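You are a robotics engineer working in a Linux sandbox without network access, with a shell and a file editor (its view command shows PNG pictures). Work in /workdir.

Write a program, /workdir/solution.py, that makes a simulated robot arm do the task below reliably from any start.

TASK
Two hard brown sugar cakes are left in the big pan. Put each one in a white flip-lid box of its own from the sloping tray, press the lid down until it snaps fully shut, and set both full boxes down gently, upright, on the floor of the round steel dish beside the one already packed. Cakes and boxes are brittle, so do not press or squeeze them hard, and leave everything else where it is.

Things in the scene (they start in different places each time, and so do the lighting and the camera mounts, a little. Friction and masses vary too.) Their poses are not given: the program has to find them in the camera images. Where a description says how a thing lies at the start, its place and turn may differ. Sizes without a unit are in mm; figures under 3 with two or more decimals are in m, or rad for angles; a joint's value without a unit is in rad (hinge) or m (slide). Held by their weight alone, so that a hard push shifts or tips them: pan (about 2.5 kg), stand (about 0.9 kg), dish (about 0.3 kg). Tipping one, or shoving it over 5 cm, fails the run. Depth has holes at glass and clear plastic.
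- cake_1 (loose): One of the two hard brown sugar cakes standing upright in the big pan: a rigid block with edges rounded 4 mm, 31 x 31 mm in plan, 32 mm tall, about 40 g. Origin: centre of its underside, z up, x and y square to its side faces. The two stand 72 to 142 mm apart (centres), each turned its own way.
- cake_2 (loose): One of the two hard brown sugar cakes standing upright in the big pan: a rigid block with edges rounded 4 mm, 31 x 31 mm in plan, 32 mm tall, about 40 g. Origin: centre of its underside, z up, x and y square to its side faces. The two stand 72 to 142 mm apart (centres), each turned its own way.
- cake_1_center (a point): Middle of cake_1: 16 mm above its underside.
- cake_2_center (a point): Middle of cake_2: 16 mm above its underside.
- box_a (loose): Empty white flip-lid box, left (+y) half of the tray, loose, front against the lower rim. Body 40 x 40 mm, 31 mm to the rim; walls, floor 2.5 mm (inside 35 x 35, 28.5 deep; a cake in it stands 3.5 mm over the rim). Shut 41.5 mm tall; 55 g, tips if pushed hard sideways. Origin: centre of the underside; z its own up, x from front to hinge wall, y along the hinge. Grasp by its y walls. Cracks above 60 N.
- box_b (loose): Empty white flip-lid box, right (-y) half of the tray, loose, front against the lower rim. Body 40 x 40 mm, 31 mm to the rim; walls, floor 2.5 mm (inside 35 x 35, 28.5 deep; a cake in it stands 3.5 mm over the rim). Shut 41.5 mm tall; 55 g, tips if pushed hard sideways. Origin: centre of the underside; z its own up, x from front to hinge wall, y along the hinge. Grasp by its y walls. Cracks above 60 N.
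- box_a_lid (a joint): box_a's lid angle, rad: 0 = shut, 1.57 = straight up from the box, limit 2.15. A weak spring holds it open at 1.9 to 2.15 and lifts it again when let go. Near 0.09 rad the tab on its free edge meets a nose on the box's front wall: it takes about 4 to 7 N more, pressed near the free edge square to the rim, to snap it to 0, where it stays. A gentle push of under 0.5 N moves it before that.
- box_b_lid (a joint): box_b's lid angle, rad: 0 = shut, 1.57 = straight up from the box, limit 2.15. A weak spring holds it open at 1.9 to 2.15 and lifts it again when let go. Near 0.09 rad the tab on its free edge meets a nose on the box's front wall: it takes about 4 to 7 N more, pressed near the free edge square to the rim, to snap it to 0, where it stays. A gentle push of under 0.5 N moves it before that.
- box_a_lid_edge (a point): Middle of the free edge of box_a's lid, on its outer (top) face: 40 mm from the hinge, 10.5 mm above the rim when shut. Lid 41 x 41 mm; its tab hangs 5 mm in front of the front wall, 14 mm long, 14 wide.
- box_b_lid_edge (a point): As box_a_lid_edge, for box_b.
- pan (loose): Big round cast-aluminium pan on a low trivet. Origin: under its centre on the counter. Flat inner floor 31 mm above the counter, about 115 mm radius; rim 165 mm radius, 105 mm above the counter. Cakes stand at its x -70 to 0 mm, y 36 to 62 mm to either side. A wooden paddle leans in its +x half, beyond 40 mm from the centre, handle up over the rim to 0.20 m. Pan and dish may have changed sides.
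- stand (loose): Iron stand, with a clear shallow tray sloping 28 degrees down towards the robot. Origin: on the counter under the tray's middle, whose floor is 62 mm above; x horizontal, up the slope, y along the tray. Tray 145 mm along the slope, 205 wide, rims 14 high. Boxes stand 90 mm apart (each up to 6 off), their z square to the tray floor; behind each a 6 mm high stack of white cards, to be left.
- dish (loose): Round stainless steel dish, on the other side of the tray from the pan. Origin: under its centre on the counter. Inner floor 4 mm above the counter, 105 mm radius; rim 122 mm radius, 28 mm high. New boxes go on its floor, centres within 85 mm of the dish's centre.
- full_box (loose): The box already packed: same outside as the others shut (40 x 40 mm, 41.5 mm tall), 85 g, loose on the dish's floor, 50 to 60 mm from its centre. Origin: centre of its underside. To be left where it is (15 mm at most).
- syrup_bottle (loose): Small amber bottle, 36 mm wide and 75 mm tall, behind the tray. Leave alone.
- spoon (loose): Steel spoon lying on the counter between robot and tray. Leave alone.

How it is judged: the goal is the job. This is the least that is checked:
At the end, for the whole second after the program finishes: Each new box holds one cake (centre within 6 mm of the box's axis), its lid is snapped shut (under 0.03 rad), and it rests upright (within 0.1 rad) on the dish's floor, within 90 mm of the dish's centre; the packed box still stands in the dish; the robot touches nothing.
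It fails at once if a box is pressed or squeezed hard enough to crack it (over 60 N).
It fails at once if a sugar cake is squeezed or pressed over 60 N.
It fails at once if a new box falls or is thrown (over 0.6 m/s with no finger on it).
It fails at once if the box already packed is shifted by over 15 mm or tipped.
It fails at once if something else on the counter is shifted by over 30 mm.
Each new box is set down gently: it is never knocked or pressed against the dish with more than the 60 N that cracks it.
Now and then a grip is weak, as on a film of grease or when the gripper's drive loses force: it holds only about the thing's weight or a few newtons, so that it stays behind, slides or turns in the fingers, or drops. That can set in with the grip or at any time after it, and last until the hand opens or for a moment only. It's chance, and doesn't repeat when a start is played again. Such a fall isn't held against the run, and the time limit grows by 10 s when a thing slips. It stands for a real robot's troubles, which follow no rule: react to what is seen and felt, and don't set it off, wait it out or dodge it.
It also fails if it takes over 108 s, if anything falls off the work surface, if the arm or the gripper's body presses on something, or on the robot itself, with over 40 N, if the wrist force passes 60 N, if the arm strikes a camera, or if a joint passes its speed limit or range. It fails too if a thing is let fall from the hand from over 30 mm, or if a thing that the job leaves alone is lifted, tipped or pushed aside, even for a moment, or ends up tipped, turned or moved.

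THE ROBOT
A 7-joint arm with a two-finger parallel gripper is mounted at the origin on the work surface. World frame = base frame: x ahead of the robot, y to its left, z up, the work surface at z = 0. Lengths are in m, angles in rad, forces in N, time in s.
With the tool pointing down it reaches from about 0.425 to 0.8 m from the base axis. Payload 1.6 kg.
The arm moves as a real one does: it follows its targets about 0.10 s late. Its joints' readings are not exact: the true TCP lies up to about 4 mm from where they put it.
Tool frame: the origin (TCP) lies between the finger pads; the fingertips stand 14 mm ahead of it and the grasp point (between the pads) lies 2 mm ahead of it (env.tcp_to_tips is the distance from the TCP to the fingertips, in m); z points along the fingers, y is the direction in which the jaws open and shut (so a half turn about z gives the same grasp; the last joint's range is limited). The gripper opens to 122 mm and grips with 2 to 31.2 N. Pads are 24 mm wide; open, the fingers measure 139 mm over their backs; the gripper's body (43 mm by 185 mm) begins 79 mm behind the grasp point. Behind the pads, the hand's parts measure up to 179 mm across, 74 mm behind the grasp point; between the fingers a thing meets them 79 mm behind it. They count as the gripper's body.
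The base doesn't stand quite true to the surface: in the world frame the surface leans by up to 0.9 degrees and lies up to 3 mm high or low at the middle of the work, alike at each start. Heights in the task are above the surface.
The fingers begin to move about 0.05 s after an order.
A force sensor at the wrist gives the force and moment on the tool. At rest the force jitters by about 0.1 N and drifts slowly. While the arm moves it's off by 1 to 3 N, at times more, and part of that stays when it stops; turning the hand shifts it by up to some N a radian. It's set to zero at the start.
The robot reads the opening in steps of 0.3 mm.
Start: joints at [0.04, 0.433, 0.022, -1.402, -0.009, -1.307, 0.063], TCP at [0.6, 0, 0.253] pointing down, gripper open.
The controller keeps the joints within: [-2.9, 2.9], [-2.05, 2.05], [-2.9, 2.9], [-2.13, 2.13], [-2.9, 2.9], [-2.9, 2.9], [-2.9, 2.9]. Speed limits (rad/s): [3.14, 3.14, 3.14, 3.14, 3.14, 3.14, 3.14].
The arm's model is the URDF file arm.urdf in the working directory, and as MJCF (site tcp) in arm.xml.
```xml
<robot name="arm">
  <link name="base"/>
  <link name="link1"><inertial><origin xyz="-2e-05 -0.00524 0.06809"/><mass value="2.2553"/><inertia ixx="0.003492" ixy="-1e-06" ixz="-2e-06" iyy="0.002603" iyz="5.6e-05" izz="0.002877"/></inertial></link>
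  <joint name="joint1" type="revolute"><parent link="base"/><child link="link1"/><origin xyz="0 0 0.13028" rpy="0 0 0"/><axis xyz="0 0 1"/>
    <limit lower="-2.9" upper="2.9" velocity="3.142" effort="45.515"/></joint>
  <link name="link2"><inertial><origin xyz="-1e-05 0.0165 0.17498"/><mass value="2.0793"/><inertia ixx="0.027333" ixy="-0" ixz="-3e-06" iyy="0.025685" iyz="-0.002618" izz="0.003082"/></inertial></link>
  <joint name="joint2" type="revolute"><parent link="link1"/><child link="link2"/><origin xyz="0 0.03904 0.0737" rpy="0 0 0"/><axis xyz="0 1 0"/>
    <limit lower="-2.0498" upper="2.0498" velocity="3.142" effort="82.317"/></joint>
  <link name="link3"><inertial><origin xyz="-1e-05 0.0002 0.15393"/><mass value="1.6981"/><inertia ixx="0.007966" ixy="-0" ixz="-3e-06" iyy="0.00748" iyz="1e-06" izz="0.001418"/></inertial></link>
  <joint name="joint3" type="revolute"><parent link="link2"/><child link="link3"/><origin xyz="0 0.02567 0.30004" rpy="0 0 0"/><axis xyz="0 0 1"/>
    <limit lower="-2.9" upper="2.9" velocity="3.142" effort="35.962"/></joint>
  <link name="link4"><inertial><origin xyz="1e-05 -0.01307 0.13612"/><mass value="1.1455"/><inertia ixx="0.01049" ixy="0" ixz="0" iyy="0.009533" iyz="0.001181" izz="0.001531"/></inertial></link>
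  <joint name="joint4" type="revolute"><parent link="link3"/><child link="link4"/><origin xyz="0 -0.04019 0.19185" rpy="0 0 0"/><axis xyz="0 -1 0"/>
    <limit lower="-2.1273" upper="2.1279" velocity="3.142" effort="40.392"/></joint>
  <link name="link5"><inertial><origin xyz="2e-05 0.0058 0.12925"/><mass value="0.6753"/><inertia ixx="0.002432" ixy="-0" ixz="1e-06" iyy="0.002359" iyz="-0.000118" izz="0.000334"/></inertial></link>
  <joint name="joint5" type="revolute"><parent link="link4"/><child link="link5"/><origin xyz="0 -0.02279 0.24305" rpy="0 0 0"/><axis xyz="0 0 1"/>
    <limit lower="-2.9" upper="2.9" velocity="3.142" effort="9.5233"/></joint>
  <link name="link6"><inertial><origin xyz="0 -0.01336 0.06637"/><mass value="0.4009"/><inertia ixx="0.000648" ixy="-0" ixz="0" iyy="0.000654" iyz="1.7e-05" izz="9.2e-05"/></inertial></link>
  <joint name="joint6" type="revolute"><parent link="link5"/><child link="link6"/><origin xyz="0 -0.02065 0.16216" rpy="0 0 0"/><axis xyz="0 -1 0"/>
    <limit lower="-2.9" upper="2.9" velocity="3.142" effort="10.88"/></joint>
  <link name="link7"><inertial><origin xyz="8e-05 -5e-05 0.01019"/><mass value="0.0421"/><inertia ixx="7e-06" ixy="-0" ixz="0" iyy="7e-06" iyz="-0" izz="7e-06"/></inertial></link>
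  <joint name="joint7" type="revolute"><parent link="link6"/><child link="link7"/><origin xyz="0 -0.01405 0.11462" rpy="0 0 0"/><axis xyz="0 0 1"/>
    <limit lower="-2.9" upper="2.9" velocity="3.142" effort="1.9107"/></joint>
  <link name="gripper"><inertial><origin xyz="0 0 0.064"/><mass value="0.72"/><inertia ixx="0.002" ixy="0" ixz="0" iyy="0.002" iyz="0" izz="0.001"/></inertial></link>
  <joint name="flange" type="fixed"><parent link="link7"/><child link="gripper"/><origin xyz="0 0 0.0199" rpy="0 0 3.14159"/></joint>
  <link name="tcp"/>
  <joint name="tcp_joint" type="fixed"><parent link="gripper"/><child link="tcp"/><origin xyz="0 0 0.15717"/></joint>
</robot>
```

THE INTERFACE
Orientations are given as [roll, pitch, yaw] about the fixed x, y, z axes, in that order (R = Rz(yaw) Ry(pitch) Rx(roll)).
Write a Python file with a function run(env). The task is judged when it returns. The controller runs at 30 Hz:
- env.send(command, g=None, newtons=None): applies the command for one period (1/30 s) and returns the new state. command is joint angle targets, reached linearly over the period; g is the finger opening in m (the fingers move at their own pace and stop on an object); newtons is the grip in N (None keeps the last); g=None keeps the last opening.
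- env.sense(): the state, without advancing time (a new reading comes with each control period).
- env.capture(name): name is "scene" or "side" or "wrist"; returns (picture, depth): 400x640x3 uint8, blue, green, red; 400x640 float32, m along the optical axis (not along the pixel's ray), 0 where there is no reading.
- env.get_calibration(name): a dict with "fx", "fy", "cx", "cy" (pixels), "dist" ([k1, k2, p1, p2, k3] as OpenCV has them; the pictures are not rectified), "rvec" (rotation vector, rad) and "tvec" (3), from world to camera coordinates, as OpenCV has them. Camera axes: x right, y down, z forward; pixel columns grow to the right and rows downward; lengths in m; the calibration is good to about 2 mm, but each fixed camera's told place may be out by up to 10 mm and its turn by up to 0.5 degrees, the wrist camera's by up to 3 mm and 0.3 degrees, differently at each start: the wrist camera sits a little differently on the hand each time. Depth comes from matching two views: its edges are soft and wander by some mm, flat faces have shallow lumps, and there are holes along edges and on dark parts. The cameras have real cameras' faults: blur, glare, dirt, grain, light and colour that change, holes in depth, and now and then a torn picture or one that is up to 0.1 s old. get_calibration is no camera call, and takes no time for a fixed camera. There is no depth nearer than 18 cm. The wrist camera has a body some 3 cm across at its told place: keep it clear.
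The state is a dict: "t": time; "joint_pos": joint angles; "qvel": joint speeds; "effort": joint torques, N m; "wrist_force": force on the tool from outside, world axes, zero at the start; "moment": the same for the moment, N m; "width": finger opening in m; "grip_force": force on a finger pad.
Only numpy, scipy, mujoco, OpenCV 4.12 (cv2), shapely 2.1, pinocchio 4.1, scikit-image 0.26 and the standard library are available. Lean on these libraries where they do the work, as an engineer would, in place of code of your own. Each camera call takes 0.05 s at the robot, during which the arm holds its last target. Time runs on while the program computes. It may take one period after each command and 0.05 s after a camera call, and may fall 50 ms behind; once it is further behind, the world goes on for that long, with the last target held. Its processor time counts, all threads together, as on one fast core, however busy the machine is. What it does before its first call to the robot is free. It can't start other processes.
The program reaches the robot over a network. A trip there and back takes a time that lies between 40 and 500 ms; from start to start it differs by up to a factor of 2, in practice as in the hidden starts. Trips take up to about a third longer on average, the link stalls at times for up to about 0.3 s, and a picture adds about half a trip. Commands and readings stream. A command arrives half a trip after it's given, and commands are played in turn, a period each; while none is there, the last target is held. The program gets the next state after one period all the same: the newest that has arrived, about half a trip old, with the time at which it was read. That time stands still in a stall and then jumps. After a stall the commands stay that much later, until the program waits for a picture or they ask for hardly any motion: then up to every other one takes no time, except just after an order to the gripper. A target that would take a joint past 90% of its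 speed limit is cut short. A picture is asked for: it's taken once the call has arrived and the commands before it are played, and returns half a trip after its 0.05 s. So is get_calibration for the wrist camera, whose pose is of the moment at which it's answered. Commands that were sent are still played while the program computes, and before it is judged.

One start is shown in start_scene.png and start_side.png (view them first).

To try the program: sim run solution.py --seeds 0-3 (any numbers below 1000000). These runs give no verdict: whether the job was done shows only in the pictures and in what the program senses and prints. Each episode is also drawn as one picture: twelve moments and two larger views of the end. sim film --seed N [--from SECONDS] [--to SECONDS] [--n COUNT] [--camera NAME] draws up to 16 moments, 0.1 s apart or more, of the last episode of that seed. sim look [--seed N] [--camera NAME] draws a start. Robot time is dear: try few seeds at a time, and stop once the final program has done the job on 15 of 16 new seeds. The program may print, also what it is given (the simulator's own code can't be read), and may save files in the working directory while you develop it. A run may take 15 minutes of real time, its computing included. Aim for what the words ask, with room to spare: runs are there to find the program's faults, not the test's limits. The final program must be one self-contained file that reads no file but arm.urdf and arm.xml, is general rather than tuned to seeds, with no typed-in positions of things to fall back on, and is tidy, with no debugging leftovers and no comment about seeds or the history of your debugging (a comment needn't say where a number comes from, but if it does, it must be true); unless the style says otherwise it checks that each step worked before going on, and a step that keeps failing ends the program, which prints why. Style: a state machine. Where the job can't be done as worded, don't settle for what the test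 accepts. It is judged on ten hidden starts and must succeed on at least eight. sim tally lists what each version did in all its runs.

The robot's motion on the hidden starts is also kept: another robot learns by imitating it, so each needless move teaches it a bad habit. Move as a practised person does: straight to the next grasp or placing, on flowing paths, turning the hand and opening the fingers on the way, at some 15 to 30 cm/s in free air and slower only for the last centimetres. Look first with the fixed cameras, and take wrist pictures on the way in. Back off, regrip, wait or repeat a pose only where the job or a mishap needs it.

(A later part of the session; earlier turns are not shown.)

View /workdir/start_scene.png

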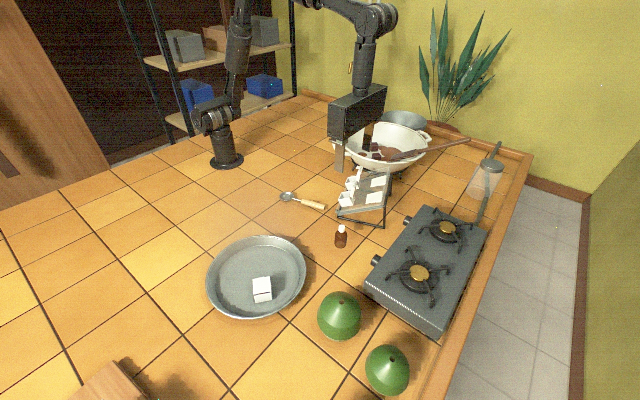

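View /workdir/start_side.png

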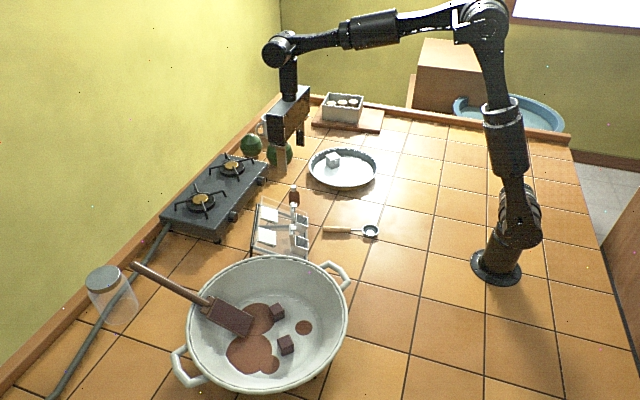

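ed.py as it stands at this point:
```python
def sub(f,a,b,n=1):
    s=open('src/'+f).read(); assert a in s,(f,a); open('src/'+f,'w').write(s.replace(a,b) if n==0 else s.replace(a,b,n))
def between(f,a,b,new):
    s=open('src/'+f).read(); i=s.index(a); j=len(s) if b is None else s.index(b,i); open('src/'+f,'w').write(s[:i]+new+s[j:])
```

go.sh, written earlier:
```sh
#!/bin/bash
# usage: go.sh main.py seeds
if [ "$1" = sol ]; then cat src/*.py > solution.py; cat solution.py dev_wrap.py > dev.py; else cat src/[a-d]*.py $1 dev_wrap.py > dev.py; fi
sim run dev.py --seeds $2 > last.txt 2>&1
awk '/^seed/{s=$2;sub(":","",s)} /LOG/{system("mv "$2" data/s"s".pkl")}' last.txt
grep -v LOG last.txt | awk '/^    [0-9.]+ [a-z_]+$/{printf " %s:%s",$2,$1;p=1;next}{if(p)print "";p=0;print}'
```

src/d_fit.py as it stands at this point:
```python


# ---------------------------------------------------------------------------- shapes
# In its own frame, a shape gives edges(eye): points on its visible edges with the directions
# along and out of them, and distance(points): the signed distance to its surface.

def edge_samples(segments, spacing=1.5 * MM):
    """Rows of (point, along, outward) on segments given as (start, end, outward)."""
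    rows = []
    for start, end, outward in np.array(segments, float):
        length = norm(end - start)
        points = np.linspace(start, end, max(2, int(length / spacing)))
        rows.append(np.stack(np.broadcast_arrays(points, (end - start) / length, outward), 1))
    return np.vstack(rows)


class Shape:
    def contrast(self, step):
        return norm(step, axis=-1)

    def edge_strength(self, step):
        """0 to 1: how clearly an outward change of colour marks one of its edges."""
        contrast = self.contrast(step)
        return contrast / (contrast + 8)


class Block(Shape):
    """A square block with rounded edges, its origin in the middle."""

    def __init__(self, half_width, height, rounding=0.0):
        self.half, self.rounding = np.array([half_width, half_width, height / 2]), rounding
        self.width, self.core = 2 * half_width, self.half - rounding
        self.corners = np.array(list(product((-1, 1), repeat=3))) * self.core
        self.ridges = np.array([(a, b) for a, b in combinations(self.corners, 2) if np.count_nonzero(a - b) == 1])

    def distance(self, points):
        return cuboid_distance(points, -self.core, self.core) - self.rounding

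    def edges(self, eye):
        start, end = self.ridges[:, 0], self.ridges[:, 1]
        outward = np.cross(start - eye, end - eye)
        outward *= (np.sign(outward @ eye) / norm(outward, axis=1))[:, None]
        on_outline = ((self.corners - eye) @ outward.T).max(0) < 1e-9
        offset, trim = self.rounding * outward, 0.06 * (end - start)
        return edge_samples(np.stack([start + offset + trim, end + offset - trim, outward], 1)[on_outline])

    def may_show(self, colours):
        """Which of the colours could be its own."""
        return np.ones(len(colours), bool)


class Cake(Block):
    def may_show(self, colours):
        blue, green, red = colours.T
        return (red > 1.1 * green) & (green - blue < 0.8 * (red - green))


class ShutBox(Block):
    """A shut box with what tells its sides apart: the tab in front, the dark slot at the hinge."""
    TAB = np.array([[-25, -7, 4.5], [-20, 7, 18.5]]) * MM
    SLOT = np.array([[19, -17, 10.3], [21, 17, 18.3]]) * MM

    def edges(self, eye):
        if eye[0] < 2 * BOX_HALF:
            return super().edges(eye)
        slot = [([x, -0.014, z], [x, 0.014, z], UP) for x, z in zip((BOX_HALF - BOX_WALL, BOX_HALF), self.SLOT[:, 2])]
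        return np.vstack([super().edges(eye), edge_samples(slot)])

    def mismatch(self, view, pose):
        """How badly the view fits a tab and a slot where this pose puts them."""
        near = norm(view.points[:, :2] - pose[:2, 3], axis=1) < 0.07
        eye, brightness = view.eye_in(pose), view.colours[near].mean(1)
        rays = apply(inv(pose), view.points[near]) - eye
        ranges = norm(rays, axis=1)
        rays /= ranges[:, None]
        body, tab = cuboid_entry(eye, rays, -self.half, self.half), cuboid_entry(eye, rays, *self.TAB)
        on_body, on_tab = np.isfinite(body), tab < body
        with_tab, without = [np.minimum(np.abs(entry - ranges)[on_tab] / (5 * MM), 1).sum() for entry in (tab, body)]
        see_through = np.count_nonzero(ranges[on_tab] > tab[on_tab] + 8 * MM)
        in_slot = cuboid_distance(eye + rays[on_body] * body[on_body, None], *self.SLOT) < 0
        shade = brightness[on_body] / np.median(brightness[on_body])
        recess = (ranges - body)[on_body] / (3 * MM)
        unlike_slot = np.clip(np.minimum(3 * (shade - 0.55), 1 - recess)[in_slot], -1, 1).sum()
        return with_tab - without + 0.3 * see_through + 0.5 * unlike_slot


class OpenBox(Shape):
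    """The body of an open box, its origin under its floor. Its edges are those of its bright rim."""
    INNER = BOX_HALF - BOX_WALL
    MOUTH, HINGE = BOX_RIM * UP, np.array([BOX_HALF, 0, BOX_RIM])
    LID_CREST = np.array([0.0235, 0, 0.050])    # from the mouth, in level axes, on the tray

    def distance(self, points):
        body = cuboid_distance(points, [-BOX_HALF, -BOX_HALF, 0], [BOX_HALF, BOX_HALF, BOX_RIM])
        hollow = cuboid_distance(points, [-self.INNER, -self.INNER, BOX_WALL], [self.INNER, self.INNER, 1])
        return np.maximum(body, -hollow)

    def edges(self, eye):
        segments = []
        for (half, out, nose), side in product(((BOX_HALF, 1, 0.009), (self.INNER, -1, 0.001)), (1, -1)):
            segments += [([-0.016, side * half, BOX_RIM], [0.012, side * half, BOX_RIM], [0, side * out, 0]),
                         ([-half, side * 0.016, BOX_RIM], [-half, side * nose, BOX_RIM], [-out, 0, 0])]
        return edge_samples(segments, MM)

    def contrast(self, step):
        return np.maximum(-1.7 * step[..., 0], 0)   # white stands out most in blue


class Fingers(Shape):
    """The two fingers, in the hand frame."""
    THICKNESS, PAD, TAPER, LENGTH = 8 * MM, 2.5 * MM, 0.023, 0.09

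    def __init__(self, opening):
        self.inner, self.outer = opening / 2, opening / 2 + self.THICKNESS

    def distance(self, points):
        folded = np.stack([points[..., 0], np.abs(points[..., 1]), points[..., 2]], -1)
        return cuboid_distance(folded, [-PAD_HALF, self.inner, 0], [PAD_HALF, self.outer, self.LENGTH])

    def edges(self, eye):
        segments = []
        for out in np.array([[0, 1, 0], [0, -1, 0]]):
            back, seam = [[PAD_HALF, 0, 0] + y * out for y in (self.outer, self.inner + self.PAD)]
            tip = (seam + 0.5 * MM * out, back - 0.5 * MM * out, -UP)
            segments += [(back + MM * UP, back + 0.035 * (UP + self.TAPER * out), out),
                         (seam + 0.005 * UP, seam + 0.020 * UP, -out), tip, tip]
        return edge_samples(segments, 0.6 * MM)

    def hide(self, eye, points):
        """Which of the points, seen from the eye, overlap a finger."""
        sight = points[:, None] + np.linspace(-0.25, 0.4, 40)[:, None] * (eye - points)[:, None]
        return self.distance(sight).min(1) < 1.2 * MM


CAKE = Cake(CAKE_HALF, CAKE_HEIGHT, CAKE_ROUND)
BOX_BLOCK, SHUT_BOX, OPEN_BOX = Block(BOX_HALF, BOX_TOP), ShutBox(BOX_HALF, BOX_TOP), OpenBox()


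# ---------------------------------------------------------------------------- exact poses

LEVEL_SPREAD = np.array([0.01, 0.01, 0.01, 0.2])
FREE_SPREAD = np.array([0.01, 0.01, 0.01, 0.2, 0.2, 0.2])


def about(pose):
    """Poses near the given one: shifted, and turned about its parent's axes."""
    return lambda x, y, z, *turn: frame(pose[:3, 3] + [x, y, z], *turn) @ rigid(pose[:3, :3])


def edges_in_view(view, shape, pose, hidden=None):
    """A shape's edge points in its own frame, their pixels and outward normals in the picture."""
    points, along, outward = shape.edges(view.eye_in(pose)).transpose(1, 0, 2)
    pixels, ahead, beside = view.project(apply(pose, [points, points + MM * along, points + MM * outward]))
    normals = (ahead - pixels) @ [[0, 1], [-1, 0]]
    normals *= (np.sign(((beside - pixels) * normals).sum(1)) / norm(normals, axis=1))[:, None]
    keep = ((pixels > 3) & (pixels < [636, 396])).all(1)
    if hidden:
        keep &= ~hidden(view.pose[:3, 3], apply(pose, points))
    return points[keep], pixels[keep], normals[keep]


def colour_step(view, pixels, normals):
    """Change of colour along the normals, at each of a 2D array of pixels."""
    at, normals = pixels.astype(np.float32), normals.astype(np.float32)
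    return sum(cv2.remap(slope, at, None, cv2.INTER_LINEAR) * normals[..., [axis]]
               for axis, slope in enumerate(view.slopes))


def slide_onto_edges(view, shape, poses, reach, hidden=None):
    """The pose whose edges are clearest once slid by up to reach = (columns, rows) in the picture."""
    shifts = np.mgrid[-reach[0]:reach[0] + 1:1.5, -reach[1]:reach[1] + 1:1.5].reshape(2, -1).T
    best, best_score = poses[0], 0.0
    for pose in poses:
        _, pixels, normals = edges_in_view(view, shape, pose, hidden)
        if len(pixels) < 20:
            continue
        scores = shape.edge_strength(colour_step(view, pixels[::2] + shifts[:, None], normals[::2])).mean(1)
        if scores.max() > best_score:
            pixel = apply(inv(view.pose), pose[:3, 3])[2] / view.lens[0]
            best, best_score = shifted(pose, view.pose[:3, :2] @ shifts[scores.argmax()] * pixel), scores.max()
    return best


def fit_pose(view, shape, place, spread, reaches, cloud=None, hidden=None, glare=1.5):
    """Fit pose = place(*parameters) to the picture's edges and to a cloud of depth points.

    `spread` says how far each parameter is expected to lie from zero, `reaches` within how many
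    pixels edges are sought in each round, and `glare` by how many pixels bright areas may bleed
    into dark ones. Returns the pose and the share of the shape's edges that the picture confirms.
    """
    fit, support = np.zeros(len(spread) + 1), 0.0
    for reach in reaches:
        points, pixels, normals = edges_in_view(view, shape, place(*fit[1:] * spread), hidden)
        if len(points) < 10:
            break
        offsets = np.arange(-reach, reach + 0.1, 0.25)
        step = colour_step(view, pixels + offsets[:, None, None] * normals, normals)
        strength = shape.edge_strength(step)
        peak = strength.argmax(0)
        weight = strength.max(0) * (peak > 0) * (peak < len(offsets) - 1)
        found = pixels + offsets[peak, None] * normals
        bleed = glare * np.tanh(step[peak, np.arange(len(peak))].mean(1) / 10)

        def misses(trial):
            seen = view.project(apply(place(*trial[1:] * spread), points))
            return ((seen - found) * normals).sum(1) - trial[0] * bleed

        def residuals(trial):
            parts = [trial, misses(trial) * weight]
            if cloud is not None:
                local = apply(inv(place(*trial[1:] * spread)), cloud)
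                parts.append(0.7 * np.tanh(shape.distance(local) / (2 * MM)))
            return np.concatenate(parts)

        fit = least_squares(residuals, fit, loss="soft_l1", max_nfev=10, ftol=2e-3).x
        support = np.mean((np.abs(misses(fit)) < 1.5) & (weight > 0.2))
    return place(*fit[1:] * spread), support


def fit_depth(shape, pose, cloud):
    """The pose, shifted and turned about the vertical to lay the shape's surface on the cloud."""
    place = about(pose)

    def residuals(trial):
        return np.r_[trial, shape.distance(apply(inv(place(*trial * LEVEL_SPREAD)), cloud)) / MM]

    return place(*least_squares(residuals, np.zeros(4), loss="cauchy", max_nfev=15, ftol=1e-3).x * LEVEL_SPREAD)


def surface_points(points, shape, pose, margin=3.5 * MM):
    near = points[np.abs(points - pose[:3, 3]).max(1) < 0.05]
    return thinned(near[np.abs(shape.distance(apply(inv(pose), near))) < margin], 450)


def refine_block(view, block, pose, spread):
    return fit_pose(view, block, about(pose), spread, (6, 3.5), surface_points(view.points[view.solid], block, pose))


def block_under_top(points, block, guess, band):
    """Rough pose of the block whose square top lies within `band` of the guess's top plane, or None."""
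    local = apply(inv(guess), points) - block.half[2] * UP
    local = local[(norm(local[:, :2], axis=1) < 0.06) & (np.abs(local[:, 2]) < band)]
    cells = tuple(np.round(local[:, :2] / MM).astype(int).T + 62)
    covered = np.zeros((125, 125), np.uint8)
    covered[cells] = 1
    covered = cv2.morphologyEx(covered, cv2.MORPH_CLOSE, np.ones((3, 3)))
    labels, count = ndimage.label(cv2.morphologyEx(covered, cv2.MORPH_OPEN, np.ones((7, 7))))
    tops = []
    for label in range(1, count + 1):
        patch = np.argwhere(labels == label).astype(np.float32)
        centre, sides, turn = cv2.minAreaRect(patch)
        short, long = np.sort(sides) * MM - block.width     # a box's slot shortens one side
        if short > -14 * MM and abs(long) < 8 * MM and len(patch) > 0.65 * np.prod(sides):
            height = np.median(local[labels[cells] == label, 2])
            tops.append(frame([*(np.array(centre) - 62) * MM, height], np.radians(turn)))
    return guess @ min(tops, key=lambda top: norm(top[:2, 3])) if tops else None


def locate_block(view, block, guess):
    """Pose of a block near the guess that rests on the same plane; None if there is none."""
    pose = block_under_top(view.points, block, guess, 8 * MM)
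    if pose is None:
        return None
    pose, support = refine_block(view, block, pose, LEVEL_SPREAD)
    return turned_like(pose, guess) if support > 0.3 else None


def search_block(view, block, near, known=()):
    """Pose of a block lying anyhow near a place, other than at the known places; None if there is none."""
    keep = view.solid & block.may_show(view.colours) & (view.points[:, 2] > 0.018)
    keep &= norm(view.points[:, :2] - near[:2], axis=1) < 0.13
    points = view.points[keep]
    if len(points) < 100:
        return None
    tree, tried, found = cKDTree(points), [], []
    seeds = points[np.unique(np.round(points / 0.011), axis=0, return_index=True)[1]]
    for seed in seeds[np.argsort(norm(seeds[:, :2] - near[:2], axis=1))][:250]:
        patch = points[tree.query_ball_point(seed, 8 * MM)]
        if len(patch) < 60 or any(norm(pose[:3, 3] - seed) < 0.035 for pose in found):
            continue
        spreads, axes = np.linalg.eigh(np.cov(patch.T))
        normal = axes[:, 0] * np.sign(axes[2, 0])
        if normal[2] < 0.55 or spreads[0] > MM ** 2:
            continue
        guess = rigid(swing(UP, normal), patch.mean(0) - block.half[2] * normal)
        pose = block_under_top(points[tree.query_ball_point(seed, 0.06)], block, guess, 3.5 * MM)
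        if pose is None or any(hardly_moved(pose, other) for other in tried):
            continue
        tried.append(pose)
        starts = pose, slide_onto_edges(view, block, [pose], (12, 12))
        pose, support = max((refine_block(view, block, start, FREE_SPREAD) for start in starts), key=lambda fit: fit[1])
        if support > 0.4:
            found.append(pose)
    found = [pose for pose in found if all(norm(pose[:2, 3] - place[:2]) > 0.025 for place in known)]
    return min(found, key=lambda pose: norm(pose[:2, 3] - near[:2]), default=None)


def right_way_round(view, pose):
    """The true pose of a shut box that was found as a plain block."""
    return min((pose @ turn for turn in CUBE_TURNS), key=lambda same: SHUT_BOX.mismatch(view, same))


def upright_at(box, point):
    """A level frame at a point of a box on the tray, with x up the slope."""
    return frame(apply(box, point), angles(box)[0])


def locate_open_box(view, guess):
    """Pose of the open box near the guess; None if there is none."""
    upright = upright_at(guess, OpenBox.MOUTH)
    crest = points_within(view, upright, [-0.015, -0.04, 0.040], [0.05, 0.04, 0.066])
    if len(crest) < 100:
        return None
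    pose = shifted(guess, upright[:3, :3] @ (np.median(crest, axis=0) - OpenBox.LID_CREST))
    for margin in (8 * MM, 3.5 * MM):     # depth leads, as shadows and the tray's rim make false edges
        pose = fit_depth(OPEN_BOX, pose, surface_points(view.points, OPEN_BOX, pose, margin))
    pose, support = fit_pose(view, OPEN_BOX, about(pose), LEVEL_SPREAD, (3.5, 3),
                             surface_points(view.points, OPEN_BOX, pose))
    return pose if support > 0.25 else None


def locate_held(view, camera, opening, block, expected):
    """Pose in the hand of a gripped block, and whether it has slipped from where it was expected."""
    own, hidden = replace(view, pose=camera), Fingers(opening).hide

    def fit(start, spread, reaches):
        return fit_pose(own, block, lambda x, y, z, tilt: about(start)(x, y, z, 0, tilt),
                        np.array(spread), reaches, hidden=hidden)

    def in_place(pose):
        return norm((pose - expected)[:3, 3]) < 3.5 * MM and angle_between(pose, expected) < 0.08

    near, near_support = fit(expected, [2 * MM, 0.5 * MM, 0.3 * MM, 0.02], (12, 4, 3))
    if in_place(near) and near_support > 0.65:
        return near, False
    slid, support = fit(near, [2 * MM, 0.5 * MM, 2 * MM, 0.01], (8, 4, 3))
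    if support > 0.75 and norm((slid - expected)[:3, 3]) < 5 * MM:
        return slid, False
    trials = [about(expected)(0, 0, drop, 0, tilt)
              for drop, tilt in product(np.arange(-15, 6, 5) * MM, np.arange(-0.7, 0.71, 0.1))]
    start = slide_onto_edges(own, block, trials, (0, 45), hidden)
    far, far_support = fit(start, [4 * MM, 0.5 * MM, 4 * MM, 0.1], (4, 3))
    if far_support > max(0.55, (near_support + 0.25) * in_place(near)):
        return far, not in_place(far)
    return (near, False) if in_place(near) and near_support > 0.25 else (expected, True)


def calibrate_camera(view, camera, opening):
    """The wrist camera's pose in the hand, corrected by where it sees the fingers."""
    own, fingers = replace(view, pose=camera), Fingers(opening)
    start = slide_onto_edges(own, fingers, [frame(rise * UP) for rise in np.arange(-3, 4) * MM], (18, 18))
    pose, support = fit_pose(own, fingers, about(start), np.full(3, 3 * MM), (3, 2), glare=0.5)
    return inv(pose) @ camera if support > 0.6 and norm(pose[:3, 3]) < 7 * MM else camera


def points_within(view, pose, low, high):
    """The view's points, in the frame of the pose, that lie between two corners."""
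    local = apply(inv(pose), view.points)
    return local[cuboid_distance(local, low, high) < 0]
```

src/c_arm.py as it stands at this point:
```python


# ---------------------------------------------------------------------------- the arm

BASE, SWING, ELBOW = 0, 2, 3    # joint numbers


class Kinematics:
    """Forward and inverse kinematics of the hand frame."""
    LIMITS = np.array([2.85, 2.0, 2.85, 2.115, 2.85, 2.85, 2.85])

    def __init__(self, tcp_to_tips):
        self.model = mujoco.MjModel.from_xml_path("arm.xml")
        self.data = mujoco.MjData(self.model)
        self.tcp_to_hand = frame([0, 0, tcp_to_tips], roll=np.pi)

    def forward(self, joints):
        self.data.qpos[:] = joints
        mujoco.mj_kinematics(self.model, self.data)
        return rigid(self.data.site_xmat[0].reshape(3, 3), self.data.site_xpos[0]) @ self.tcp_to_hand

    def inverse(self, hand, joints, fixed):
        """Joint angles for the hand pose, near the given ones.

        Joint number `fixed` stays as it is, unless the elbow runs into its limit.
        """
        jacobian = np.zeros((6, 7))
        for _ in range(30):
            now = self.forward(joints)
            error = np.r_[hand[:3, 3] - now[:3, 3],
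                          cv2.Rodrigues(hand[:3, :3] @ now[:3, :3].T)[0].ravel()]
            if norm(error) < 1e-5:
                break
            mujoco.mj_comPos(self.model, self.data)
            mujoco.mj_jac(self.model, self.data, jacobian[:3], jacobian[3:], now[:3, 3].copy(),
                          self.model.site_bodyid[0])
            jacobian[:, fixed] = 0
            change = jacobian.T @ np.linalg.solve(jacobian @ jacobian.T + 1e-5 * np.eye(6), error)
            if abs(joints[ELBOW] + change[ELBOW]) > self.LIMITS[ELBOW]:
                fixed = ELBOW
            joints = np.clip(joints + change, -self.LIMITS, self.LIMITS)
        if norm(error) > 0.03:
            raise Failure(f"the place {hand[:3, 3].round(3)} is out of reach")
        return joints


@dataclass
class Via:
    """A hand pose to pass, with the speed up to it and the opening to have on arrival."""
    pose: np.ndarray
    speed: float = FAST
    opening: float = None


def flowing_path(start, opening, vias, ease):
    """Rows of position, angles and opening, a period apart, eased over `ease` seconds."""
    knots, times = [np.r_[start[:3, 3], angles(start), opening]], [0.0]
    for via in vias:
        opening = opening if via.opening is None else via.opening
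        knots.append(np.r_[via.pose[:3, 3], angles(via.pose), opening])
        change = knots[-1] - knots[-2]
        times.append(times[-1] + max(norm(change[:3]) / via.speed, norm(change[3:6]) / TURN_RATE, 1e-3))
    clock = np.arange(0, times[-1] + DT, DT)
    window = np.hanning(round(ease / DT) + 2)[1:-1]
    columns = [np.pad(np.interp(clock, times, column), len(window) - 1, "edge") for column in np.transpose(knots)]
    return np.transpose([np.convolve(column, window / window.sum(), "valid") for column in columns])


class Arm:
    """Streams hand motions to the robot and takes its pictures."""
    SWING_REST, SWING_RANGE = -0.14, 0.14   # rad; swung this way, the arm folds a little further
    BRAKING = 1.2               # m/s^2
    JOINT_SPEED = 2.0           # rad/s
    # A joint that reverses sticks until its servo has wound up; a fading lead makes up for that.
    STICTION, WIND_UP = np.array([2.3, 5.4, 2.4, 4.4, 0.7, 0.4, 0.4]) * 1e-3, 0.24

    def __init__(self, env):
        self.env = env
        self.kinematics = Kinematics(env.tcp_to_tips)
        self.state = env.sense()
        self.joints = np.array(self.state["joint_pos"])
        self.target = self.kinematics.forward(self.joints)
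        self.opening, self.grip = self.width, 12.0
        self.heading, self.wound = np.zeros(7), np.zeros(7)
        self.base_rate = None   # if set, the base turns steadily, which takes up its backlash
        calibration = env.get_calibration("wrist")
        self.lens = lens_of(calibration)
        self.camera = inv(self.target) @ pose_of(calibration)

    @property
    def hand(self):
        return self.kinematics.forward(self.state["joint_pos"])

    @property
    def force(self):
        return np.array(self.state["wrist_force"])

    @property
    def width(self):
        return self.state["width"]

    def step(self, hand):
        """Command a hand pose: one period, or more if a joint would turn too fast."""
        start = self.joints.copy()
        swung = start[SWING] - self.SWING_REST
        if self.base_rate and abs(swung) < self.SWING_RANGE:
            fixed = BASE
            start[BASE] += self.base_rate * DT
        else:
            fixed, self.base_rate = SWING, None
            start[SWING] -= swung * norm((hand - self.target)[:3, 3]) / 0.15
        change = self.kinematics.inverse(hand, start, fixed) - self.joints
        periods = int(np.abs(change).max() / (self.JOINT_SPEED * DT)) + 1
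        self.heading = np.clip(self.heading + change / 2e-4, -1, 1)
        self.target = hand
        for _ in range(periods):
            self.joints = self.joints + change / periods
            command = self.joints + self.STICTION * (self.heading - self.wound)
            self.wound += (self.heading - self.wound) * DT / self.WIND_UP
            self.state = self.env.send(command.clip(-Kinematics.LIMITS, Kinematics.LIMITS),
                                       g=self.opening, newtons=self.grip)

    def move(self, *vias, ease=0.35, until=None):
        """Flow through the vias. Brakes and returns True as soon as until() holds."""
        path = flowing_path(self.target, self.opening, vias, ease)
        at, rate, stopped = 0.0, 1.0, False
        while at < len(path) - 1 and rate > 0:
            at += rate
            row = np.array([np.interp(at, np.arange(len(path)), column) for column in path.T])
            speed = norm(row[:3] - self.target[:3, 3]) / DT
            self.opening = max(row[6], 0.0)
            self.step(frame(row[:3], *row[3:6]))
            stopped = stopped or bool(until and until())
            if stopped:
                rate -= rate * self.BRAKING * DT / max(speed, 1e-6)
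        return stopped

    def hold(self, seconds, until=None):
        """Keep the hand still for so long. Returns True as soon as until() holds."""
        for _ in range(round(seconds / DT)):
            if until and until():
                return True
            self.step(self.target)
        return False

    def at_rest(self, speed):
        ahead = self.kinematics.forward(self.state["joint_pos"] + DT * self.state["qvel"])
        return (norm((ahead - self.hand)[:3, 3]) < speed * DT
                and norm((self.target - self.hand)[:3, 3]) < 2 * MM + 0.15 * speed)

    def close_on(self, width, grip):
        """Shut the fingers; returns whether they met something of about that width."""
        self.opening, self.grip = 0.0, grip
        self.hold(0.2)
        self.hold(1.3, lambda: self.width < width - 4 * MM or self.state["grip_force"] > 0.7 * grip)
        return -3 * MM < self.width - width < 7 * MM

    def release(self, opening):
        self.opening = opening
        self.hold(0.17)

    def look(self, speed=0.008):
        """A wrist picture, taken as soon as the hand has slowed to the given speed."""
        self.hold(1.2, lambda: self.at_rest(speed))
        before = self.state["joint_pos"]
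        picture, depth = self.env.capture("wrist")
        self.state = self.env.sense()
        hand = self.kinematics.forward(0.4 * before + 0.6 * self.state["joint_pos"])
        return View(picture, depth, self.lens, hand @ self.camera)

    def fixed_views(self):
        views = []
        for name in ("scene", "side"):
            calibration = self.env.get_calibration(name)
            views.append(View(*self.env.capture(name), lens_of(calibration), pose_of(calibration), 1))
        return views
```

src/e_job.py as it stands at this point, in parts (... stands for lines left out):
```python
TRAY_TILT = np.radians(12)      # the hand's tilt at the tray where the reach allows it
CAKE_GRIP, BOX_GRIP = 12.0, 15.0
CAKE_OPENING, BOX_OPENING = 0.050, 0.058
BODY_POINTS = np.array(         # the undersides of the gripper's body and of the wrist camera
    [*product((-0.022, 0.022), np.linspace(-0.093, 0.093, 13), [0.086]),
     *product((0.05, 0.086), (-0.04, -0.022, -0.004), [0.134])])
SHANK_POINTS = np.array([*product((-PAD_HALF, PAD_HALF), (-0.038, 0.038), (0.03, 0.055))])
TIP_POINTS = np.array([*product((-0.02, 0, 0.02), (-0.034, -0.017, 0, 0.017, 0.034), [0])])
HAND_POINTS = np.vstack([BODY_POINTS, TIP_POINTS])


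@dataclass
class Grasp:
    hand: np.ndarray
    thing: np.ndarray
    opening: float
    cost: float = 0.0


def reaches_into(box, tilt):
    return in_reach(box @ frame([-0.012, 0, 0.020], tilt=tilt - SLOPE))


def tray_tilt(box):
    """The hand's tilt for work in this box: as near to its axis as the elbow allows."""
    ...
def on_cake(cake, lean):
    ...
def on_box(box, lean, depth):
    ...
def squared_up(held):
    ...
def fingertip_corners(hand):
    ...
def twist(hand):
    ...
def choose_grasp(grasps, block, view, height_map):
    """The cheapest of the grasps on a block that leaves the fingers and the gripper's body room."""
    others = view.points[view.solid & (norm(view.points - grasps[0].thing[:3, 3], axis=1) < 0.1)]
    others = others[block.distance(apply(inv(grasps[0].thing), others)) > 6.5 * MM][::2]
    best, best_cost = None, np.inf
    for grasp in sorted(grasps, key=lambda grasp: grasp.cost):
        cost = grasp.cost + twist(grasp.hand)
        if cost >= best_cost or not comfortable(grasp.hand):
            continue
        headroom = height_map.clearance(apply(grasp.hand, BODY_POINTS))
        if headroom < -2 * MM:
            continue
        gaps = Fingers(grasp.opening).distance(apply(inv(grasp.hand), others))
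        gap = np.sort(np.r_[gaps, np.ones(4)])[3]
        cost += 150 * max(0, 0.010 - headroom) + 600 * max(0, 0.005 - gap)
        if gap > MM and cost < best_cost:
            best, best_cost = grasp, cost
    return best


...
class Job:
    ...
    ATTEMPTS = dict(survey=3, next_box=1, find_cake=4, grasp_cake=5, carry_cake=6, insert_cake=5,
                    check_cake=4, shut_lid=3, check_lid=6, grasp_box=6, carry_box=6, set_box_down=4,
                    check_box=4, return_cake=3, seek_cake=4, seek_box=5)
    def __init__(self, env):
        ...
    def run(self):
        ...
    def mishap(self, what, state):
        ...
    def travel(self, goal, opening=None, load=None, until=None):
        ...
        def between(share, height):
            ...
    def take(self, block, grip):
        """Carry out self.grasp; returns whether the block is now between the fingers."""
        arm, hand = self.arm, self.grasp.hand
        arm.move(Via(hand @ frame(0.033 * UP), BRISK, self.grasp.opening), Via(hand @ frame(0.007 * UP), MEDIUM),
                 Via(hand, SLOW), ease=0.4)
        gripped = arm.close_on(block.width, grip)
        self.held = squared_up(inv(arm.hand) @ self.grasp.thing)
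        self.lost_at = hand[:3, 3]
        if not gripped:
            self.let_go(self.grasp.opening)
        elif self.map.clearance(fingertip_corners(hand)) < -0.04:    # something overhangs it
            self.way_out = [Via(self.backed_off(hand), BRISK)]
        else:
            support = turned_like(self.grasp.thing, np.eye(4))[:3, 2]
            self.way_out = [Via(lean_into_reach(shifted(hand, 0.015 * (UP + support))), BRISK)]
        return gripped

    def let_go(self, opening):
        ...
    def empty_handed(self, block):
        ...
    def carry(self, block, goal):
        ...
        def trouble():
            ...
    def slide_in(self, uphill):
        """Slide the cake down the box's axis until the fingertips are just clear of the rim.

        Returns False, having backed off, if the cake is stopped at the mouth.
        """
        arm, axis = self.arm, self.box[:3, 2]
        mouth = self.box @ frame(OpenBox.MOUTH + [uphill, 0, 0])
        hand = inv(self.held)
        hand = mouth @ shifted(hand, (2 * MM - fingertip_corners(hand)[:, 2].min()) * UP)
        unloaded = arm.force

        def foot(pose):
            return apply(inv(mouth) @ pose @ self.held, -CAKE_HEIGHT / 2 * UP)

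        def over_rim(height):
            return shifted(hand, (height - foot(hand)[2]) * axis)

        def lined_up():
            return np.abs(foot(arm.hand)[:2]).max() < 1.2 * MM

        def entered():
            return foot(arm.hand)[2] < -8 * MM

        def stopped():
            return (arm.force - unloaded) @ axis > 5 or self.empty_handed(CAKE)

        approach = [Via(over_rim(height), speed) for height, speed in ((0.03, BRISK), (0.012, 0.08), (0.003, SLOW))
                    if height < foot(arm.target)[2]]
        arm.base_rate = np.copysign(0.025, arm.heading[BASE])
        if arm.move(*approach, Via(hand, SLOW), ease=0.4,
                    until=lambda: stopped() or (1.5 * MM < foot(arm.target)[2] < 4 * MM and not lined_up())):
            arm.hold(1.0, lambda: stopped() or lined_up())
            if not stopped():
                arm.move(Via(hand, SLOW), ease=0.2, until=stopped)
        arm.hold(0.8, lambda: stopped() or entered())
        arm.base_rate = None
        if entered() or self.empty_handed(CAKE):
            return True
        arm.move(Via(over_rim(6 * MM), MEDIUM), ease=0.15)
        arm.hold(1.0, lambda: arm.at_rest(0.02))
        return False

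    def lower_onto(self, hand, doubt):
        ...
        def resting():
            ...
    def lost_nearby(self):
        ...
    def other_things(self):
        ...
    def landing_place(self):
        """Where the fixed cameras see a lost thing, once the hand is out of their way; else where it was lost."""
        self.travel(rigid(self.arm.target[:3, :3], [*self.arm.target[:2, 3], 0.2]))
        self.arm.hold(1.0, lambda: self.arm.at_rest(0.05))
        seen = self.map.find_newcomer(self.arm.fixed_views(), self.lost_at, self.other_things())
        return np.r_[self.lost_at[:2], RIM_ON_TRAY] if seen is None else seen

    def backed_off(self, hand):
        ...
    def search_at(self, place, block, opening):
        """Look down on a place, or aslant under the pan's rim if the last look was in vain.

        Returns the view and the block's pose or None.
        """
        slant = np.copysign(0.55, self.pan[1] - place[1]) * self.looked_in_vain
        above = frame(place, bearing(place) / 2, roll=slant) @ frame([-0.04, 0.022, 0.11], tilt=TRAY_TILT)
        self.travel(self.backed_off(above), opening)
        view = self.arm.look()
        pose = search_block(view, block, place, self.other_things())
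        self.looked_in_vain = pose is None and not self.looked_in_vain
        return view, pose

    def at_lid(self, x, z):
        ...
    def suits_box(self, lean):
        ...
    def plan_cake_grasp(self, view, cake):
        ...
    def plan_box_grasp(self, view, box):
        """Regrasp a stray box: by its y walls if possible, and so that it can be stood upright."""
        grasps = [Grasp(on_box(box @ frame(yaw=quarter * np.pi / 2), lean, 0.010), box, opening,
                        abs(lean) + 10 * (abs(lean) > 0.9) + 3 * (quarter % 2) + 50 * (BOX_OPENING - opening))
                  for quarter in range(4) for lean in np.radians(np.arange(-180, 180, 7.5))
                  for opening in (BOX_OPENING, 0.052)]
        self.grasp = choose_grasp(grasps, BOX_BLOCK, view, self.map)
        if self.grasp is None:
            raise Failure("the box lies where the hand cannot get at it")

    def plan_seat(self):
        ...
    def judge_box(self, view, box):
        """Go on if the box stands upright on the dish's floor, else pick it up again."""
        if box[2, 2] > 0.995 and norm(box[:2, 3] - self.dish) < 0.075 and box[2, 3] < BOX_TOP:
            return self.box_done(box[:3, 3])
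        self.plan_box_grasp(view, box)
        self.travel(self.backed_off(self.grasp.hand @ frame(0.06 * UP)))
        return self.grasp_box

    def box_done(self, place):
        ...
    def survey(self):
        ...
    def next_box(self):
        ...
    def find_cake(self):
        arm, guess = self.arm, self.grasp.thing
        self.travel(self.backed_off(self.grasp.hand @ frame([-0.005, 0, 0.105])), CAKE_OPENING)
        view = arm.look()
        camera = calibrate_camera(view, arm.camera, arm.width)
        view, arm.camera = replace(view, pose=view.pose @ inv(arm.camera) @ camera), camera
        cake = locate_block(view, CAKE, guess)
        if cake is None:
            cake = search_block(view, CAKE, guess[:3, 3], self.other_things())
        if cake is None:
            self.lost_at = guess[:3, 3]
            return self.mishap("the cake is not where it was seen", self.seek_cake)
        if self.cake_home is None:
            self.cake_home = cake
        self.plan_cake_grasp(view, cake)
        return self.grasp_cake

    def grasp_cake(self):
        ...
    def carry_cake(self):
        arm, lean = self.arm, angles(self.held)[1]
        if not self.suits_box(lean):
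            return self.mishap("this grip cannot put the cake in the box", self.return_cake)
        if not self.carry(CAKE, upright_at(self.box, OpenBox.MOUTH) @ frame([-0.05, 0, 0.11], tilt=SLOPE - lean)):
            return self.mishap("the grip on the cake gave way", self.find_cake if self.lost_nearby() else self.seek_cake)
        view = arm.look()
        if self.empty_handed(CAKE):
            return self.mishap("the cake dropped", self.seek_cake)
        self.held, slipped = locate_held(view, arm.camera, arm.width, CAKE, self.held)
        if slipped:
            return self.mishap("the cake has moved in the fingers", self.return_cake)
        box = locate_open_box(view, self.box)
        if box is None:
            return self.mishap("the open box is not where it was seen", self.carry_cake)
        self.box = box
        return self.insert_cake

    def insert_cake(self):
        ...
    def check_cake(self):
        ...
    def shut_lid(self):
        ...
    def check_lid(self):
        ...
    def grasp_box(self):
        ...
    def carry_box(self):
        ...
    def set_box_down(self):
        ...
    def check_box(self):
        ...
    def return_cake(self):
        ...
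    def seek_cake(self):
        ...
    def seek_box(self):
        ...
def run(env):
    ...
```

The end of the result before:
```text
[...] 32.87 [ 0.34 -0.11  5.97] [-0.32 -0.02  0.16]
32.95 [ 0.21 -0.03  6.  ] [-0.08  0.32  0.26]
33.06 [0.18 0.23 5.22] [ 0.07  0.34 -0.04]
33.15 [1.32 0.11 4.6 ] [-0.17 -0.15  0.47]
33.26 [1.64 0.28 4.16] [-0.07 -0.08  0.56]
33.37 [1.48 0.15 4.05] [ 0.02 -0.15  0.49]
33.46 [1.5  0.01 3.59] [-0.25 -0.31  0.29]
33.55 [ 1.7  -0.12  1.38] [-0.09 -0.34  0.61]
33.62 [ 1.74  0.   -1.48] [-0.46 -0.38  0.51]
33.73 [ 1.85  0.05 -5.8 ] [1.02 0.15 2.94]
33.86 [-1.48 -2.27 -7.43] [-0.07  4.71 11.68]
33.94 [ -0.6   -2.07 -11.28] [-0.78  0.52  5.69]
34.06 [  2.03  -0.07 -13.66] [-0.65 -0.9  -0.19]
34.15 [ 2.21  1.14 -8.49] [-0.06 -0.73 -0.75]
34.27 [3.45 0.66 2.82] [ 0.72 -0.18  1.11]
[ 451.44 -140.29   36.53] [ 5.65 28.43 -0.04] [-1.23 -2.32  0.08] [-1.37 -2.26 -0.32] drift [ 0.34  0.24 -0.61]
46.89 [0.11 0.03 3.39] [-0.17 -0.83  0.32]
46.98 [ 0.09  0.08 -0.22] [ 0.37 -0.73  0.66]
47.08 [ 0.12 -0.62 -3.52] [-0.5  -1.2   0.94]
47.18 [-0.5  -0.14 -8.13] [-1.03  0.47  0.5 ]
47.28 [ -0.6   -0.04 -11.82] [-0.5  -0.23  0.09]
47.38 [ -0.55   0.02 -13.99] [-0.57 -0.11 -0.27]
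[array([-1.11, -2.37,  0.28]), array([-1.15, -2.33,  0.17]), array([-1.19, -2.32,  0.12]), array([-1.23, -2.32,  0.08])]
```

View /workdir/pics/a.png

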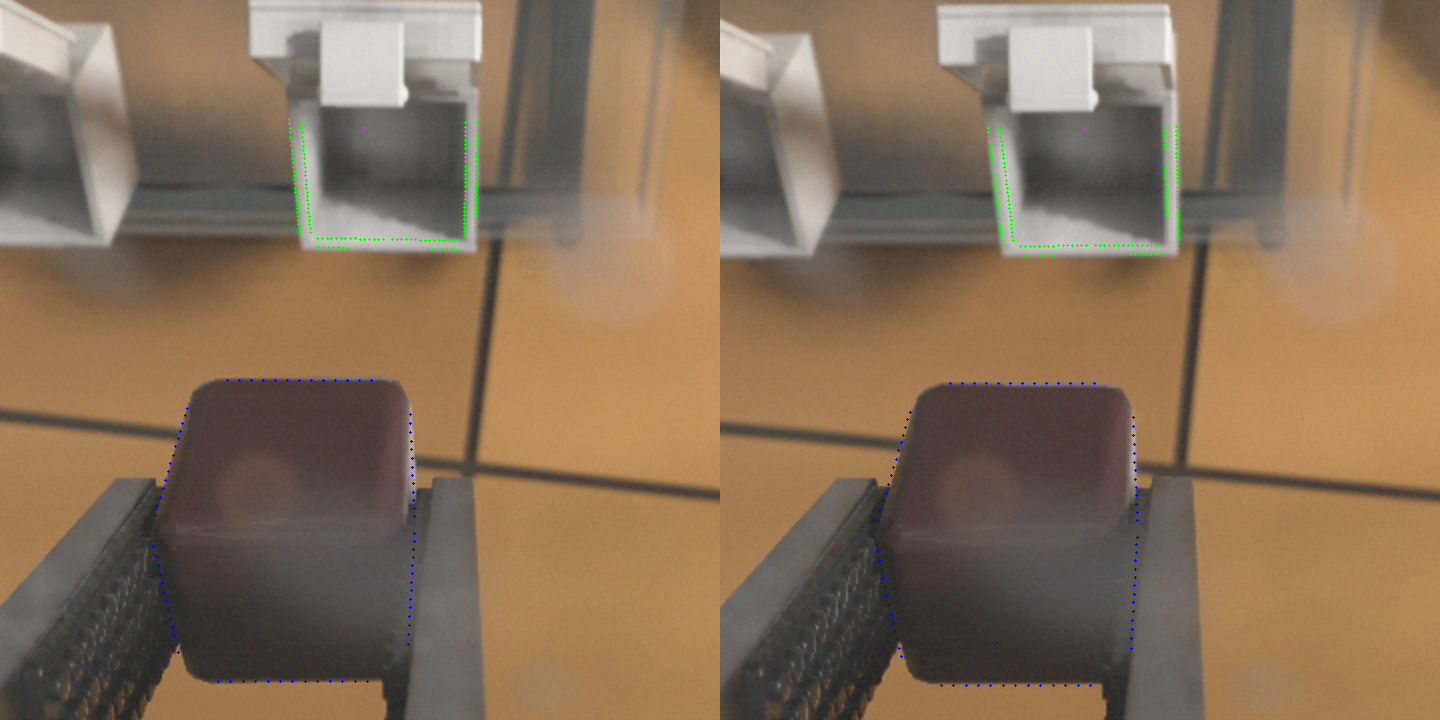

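```bash
cd /workdir; python - <<'E'
from ed import *
sub('d_fit.py','''corrected by where it sees the fingers."""''','''corrected by where it sees the fingers; None if unclear."""''')
sub('d_fit.py','< 7 * MM else camera','< 7 * MM else None')
sub('c_arm.py','''        return View(picture, depth, self.lens, hand @ self.camera)''','''        if not self.calibrated:
            camera = calibrate_camera(View(picture, depth, self.lens, self.camera), self.width)
            if camera is not None:
                self.camera, self.calibrated = camera, True
        return View(picture, depth, self.lens, hand @ self.camera)''')
sub('c_arm.py','self.camera = inv(self.target) @ pose_of(calibration)','self.camera, self.calibrated = inv(self.target) @ pose_of(calibration), False')
between('d_fit.py','def calibrate_camera','def points_within','''def calibrate_camera(view, opening):
    """The camera pose of a view in the hand frame, corrected by where it shows the fingers; None if unclear."""
    fingers = Fingers(opening)
    start = slide_onto_edges(view, fingers, [frame(rise * UP) for rise in np.arange(-3, 4) * MM], (18, 18))
    pose, support = fit_pose(view, fingers, about(start), np.full(3, 3 * MM), (3, 2), glare=0.5)
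    return inv(pose) @ view.pose if support > 0.55 and norm(pose[:3, 3]) < 7 * MM else None


def dish_has_moved(view, dish):
    """Whether the view shows the dish's rim away from where the dish was, or no rim where it should be."""
    radius, height = norm(view.points[:, :2] - dish, axis=1), view.points[:, 2]
    at_rim = np.abs(radius - DISH_RADIUS) < 0.025
    sectors = np.floor(bearing((view.points[at_rim, :2] - dish).T) / 0.3)
    seen = [(radius[at_rim][sectors == sector], height[at_rim][sectors == sector]) for sector in np.unique(sectors)]
    raised = [np.percentile(heights, 95) > 0.6 * DISH_RIM for radii, heights in seen if np.ptp(radii) > 0.045]
    return len(raised) >= 3 and np.mean(raised) < 0.5


''')
sub('e_job.py','''        camera = calibrate_camera(view, arm.camera, arm.width)
        view, arm.camera = replace(view, pose=view.pose @ inv(arm.camera) @ camera), camera
''','')
sub('e_job.py','''        arm, guess = self.arm, self.grasp.thing
''','''        guess = self.grasp.thing
''')
sub('e_job.py','''        view = arm.look()
        cake = locate''','''        view = self.arm.look()
        cake = locate''')
sub('e_job.py','frame([-0.05, 0, 0.11], tilt=SLOPE - lean)','frame([-0.05, 0.012, 0.11], tilt=SLOPE - lean)')
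sub('d_fit.py','''        return fit_pose(own, block, lambda x, y, z, tilt: about(start)(x, y, z, 0, tilt),
                        np.array(spread), reaches, hidden=hidden)
''','''        pose, support = fit_pose(own, block, lambda x, y, z, tilt: about(start)(x, y, z, 0, tilt),
                                 np.array(spread), reaches, hidden=hidden)
        return shifted(pose, [0, -pose[1, 3], 0]), support    # the pads keep it centred
''')
sub('e_job.py','''        arm.hold(0.8, lambda: stopped() or entered())
''','''        arm.hold(0.6, lambda: stopped() or entered())
        arm.hold(0.3, entered)      # its rounded edges may yet guide it in
''')
sub('c_arm.py','''whether they met something of about that width."""''','''whether they met something of that width."""''')
sub('c_arm.py','return -3 * MM < self.width - width < 7 * MM','return abs(self.width - width) < 3.5 * MM')
sub('e_job.py','''    cost: float = 0.0
''','''    cost: float = 0.0
    bulge: float = 0.0      # what may add to the thing's width between the pads
''')
sub('e_job.py','arm.close_on(block.width, grip)','arm.close_on(block.width + self.grasp.bulge, grip)')
between('e_job.py','        grasps = [Grasp(on_box','        self.grasp = choose_grasp(grasps, BOX','''        grasps = []
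        for quarter, lean, narrower in product(range(4), np.radians(np.arange(-180, 180, 7.5)), (0, 6 * MM)):
            tab = 3 * MM * (quarter % 2)
            hand = on_box(box @ frame([-tab / 2, 0, 0], quarter * np.pi / 2), lean, 0.010)
            cost = abs(lean) + 10 * (abs(lean) > 0.9) + 1000 * tab + 50 * narrower
            grasps.append(Grasp(hand, box, BOX_OPENING - narrower, cost, tab))
            # A shallow grasp stays above the dish's rim.
            shallow = shifted(hand, (box[2, 3] + 0.011 - fingertip_corners(hand)[:, 2].min()) * UP)
            grasps.append(Grasp(shallow, box, BOX_OPENING - narrower, cost + 2, tab))
''')
between('e_job.py','    others = view.points[view.solid','    best, best_cost','''    others = view.points[view.solid & (norm(view.points - grasps[0].thing[:3, 3], axis=1) < 0.1)]
    others = others[block.distance(apply(inv(grasps[0].thing), others)) > 6.5 * MM][::2]
''')
sub('e_job.py','''        gaps = Fingers(grasp.opening).distance(apply(inv(grasp.hand), others))
''','''        span = grasp.opening / 2 + Fingers.THICKNESS
        gaps = cuboid_distance(apply(inv(grasp.hand), others), [-PAD_HALF, -span, 0], [PAD_HALF, span, Fingers.LENGTH])
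''')
sub('e_job.py','that leaves the fingers and the gripper\'s body room."""','that leaves the hand room and takes nothing else between the jaws."""')
sub('e_job.py','''        if box[2, 2] > 0.995''','''        if dish_has_moved(view, self.dish):
            raise Failure("the dish has been pushed out of place")
        if box[2, 2] > 0.995''')
sub('e_job.py','''        return np.r_[self.lost_at[:2], RIM_ON_TRAY] if seen is None else seen''','''        if seen is not None:
            return seen
        if self.looked_in_vain:     # the pan's rim hides the counter beneath it
            return apply(frame([*self.pan, CAKE_HEIGHT], bearing(self.lost_at[:2] - self.pan)), [PAN_RADIUS, 0, 0])
        return np.r_[self.lost_at[:2], RIM_ON_TRAY]''')
sub('e_job.py','once the hand is out of their way; else where it was lost."""','once the hand is out of their way, or else a likely place."""')
E
cat > t21.py <<'E'
exec(open('u.py').read())
for s in (10,11,12,13,14,15,17,20,22,23,30,31,32):
  D=load(s);print(s,[bool(dish_has_moved(pic(D,n),n[3]['dish'])) for n in D['notes'] if n[0] in('check_box','seek_box')],end='; ')
D=load(30);n=N(D,'seek_box')[0];v=pic(D,n);j=Job.__new__(Job);j.map=HeightMap([replace(x,stride=1) for x in D['V'][:2]]);b=right_way_round(v,search_block(v,BOX_BLOCK,apply(v.pose,[0,0,.26])));t=time.process_time();j.plan_box_grasp(v,b);print(ps(b),ps(j.grasp.hand),j.grasp.cost,time.process_time()-t)
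E
python t21.py; ./go.sh sol 30,33 "('carry_box',0.9,0.9,7)";  ./go.sh sol 34-36 "('carry_box',0.8,1.6,2)"; ./go.sh sol 37-39 "('carry_cake',0.8,1.8,2)"
```

```text
10 [False]; 11 [False]; 12 [False]; 13 [False]; 14 [False]; 15 [False]; 17 [False]; 20 [False, False]; 22 [False, False]; 23 [False]; 30 [False, True, True, True, True]; 31 [False, False]; 32 [False, False]; [ 510.65 -225.6    19.7 ] [6.87 1.07 0.25] [ 510.71 -225.58   16.7 ] [6.87 1.07 0.25] 0.0 0.01697349699999995
seed 30: ran (43.11 s, 1.38 s of it while the program computed)
  peaks : {'wrist_N': 14.67, 'joint_speed': 0.59}
 survey:0 next_box:1 find_cake:1 grasp_cake:3 carry_cake:4 insert_cake:7 check_cake:9 shut_lid:10 check_lid:12 grasp_box:13 carry_box:15
    FAULT after 0.90 s
    16.7 s: the grip on the box gave way
 seek_box:16 grasp_box:21 carry_box:23 set_box_down:26 check_box:27 grasp_box:33 carry_box:34 set_box_down:37 check_box:39
    Both boxes are packed, shut and standing in the dish.
    END t=41.3
seed 33: ran (57.63 s, 2.11 s of it while the program computed)
  peaks : {'wrist_N': 20.67, 'joint_speed': 0.45}
 survey:0 next_box:0 find_cake:0 grasp_cake:3 carry_cake:4 insert_cake:8 check_cake:10 shut_lid:11 check_lid:13 grasp_box:14 carry_box:16
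    FAULT after 0.90 s
    17.8 s: the grip on the box gave way
 seek_box:17 grasp_box:22 carry_box:23 set_box_down:26 check_box:27 grasp_box:30 carry_box:32 set_box_down:33 check_box:35 grasp_box:38 carry_box:39 set_box_down:40 check_box:42 grasp_box:45 carry_box:46 set_box_down:48 check_box:50 grasp_box:53 carry_box:54
    Stopped: step set_box_down keeps failing.
    END t=55.8
2 run
seed 34: ran (36.95 s, 1.09 s of it while the program computed)
  peaks : {'wrist_N': 18.85, 'joint_speed': 0.58}
 survey:0 next_box:1 find_cake:1 grasp_cake:4 carry_cake:6 insert_cake:9 check_cake:11 shut_lid:12 check_lid:14 grasp_box:16 carry_box:18
    FAULT after 0.87 s
    19.5 s: the grip on the box gave way
 seek_box:19 grasp_box:26 carry_box:27 set_box_down:30 check_box:32
    Both boxes are packed, shut and standing in the dish.
    END t=34.9
seed 35: ran (36.56 s, 1.04 s of it while the program computed)
  peaks : {'wrist_N': 16.9, 'joint_speed': 0.57}
 survey:0 next_box:1 find_cake:1 grasp_cake:3 carry_cake:5 insert_cake:8 check_cake:10 shut_lid:11 check_lid:13 grasp_box:15 carry_box:16
    FAULT after 1.10 s
    18.3 s: the grip on the box gave way
 seek_box:18 grasp_box:24 carry_box:25 set_box_down:30 check_box:31
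    Both boxes are packed, shut and standing in the dish.
    END t=34.6
seed 36: ran (24.82 s, 0.88 s of it while the program computed)
  peaks : {'wrist_N': 19.12, 'joint_speed': 0.45}
 survey:0 next_box:1 find_cake:1 grasp_cake:3 carry_cake:5 insert_cake:8 check_cake:10 shut_lid:11 check_lid:14 grasp_box:15 carry_box:16
    FAULT after 1.27 s
    18.6 s: the grip on the box gave way
 seek_box:18
    Stopped: the box lies where the hand cannot get at it.
    END t=22.8
3 run
seed 37: ran (30.92 s, 0.78 s of it while the program computed)
  peaks : {'wrist_N': 17.57, 'joint_speed': 0.44}
 survey:0 next_box:1 find_cake:1 grasp_cake:3 carry_cake:5
    FAULT after 0.80 s
    6.5 s: the grip on the cake gave way
 seek_cake:6 find_cake:10 grasp_cake:12 carry_cake:13 insert_cake:16 check_cake:18 shut_lid:19 check_lid:22 grasp_box:23 carry_box:24 set_box_down:27
    Both boxes are packed, shut and standing in the dish.
    END t=28.9
seed 38: ran (10.02 s, 0.57 s of it while the program computed)
  peaks : {'wrist_N': 2.44, 'joint_speed': 0.19}
 survey:0 next_box:1 find_cake:1 grasp_cake:3 carry_cake:4
    FAULT after 1.33 s
    6.7 s: the grip on the cake gave way
 seek_cake:6
    Stopped: the place [0.226 0.11  0.141] is out of reach.
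    END t=8.2
seed 39: ran (10.69 s, 0.56 s of it while the program computed)
  peaks : {'wrist_N': 2.29, 'joint_speed': 0.32}
 survey:0 next_box:1 find_cake:1 grasp_cake:3 carry_cake:5
    FAULT after 1.40 s
    7.3 s: the grip on the cake gave way
 seek_cake:7
    Stopped: the place [ 0.193 -0.049  0.142] is out of reach.
    END t=8.8
3 run
```

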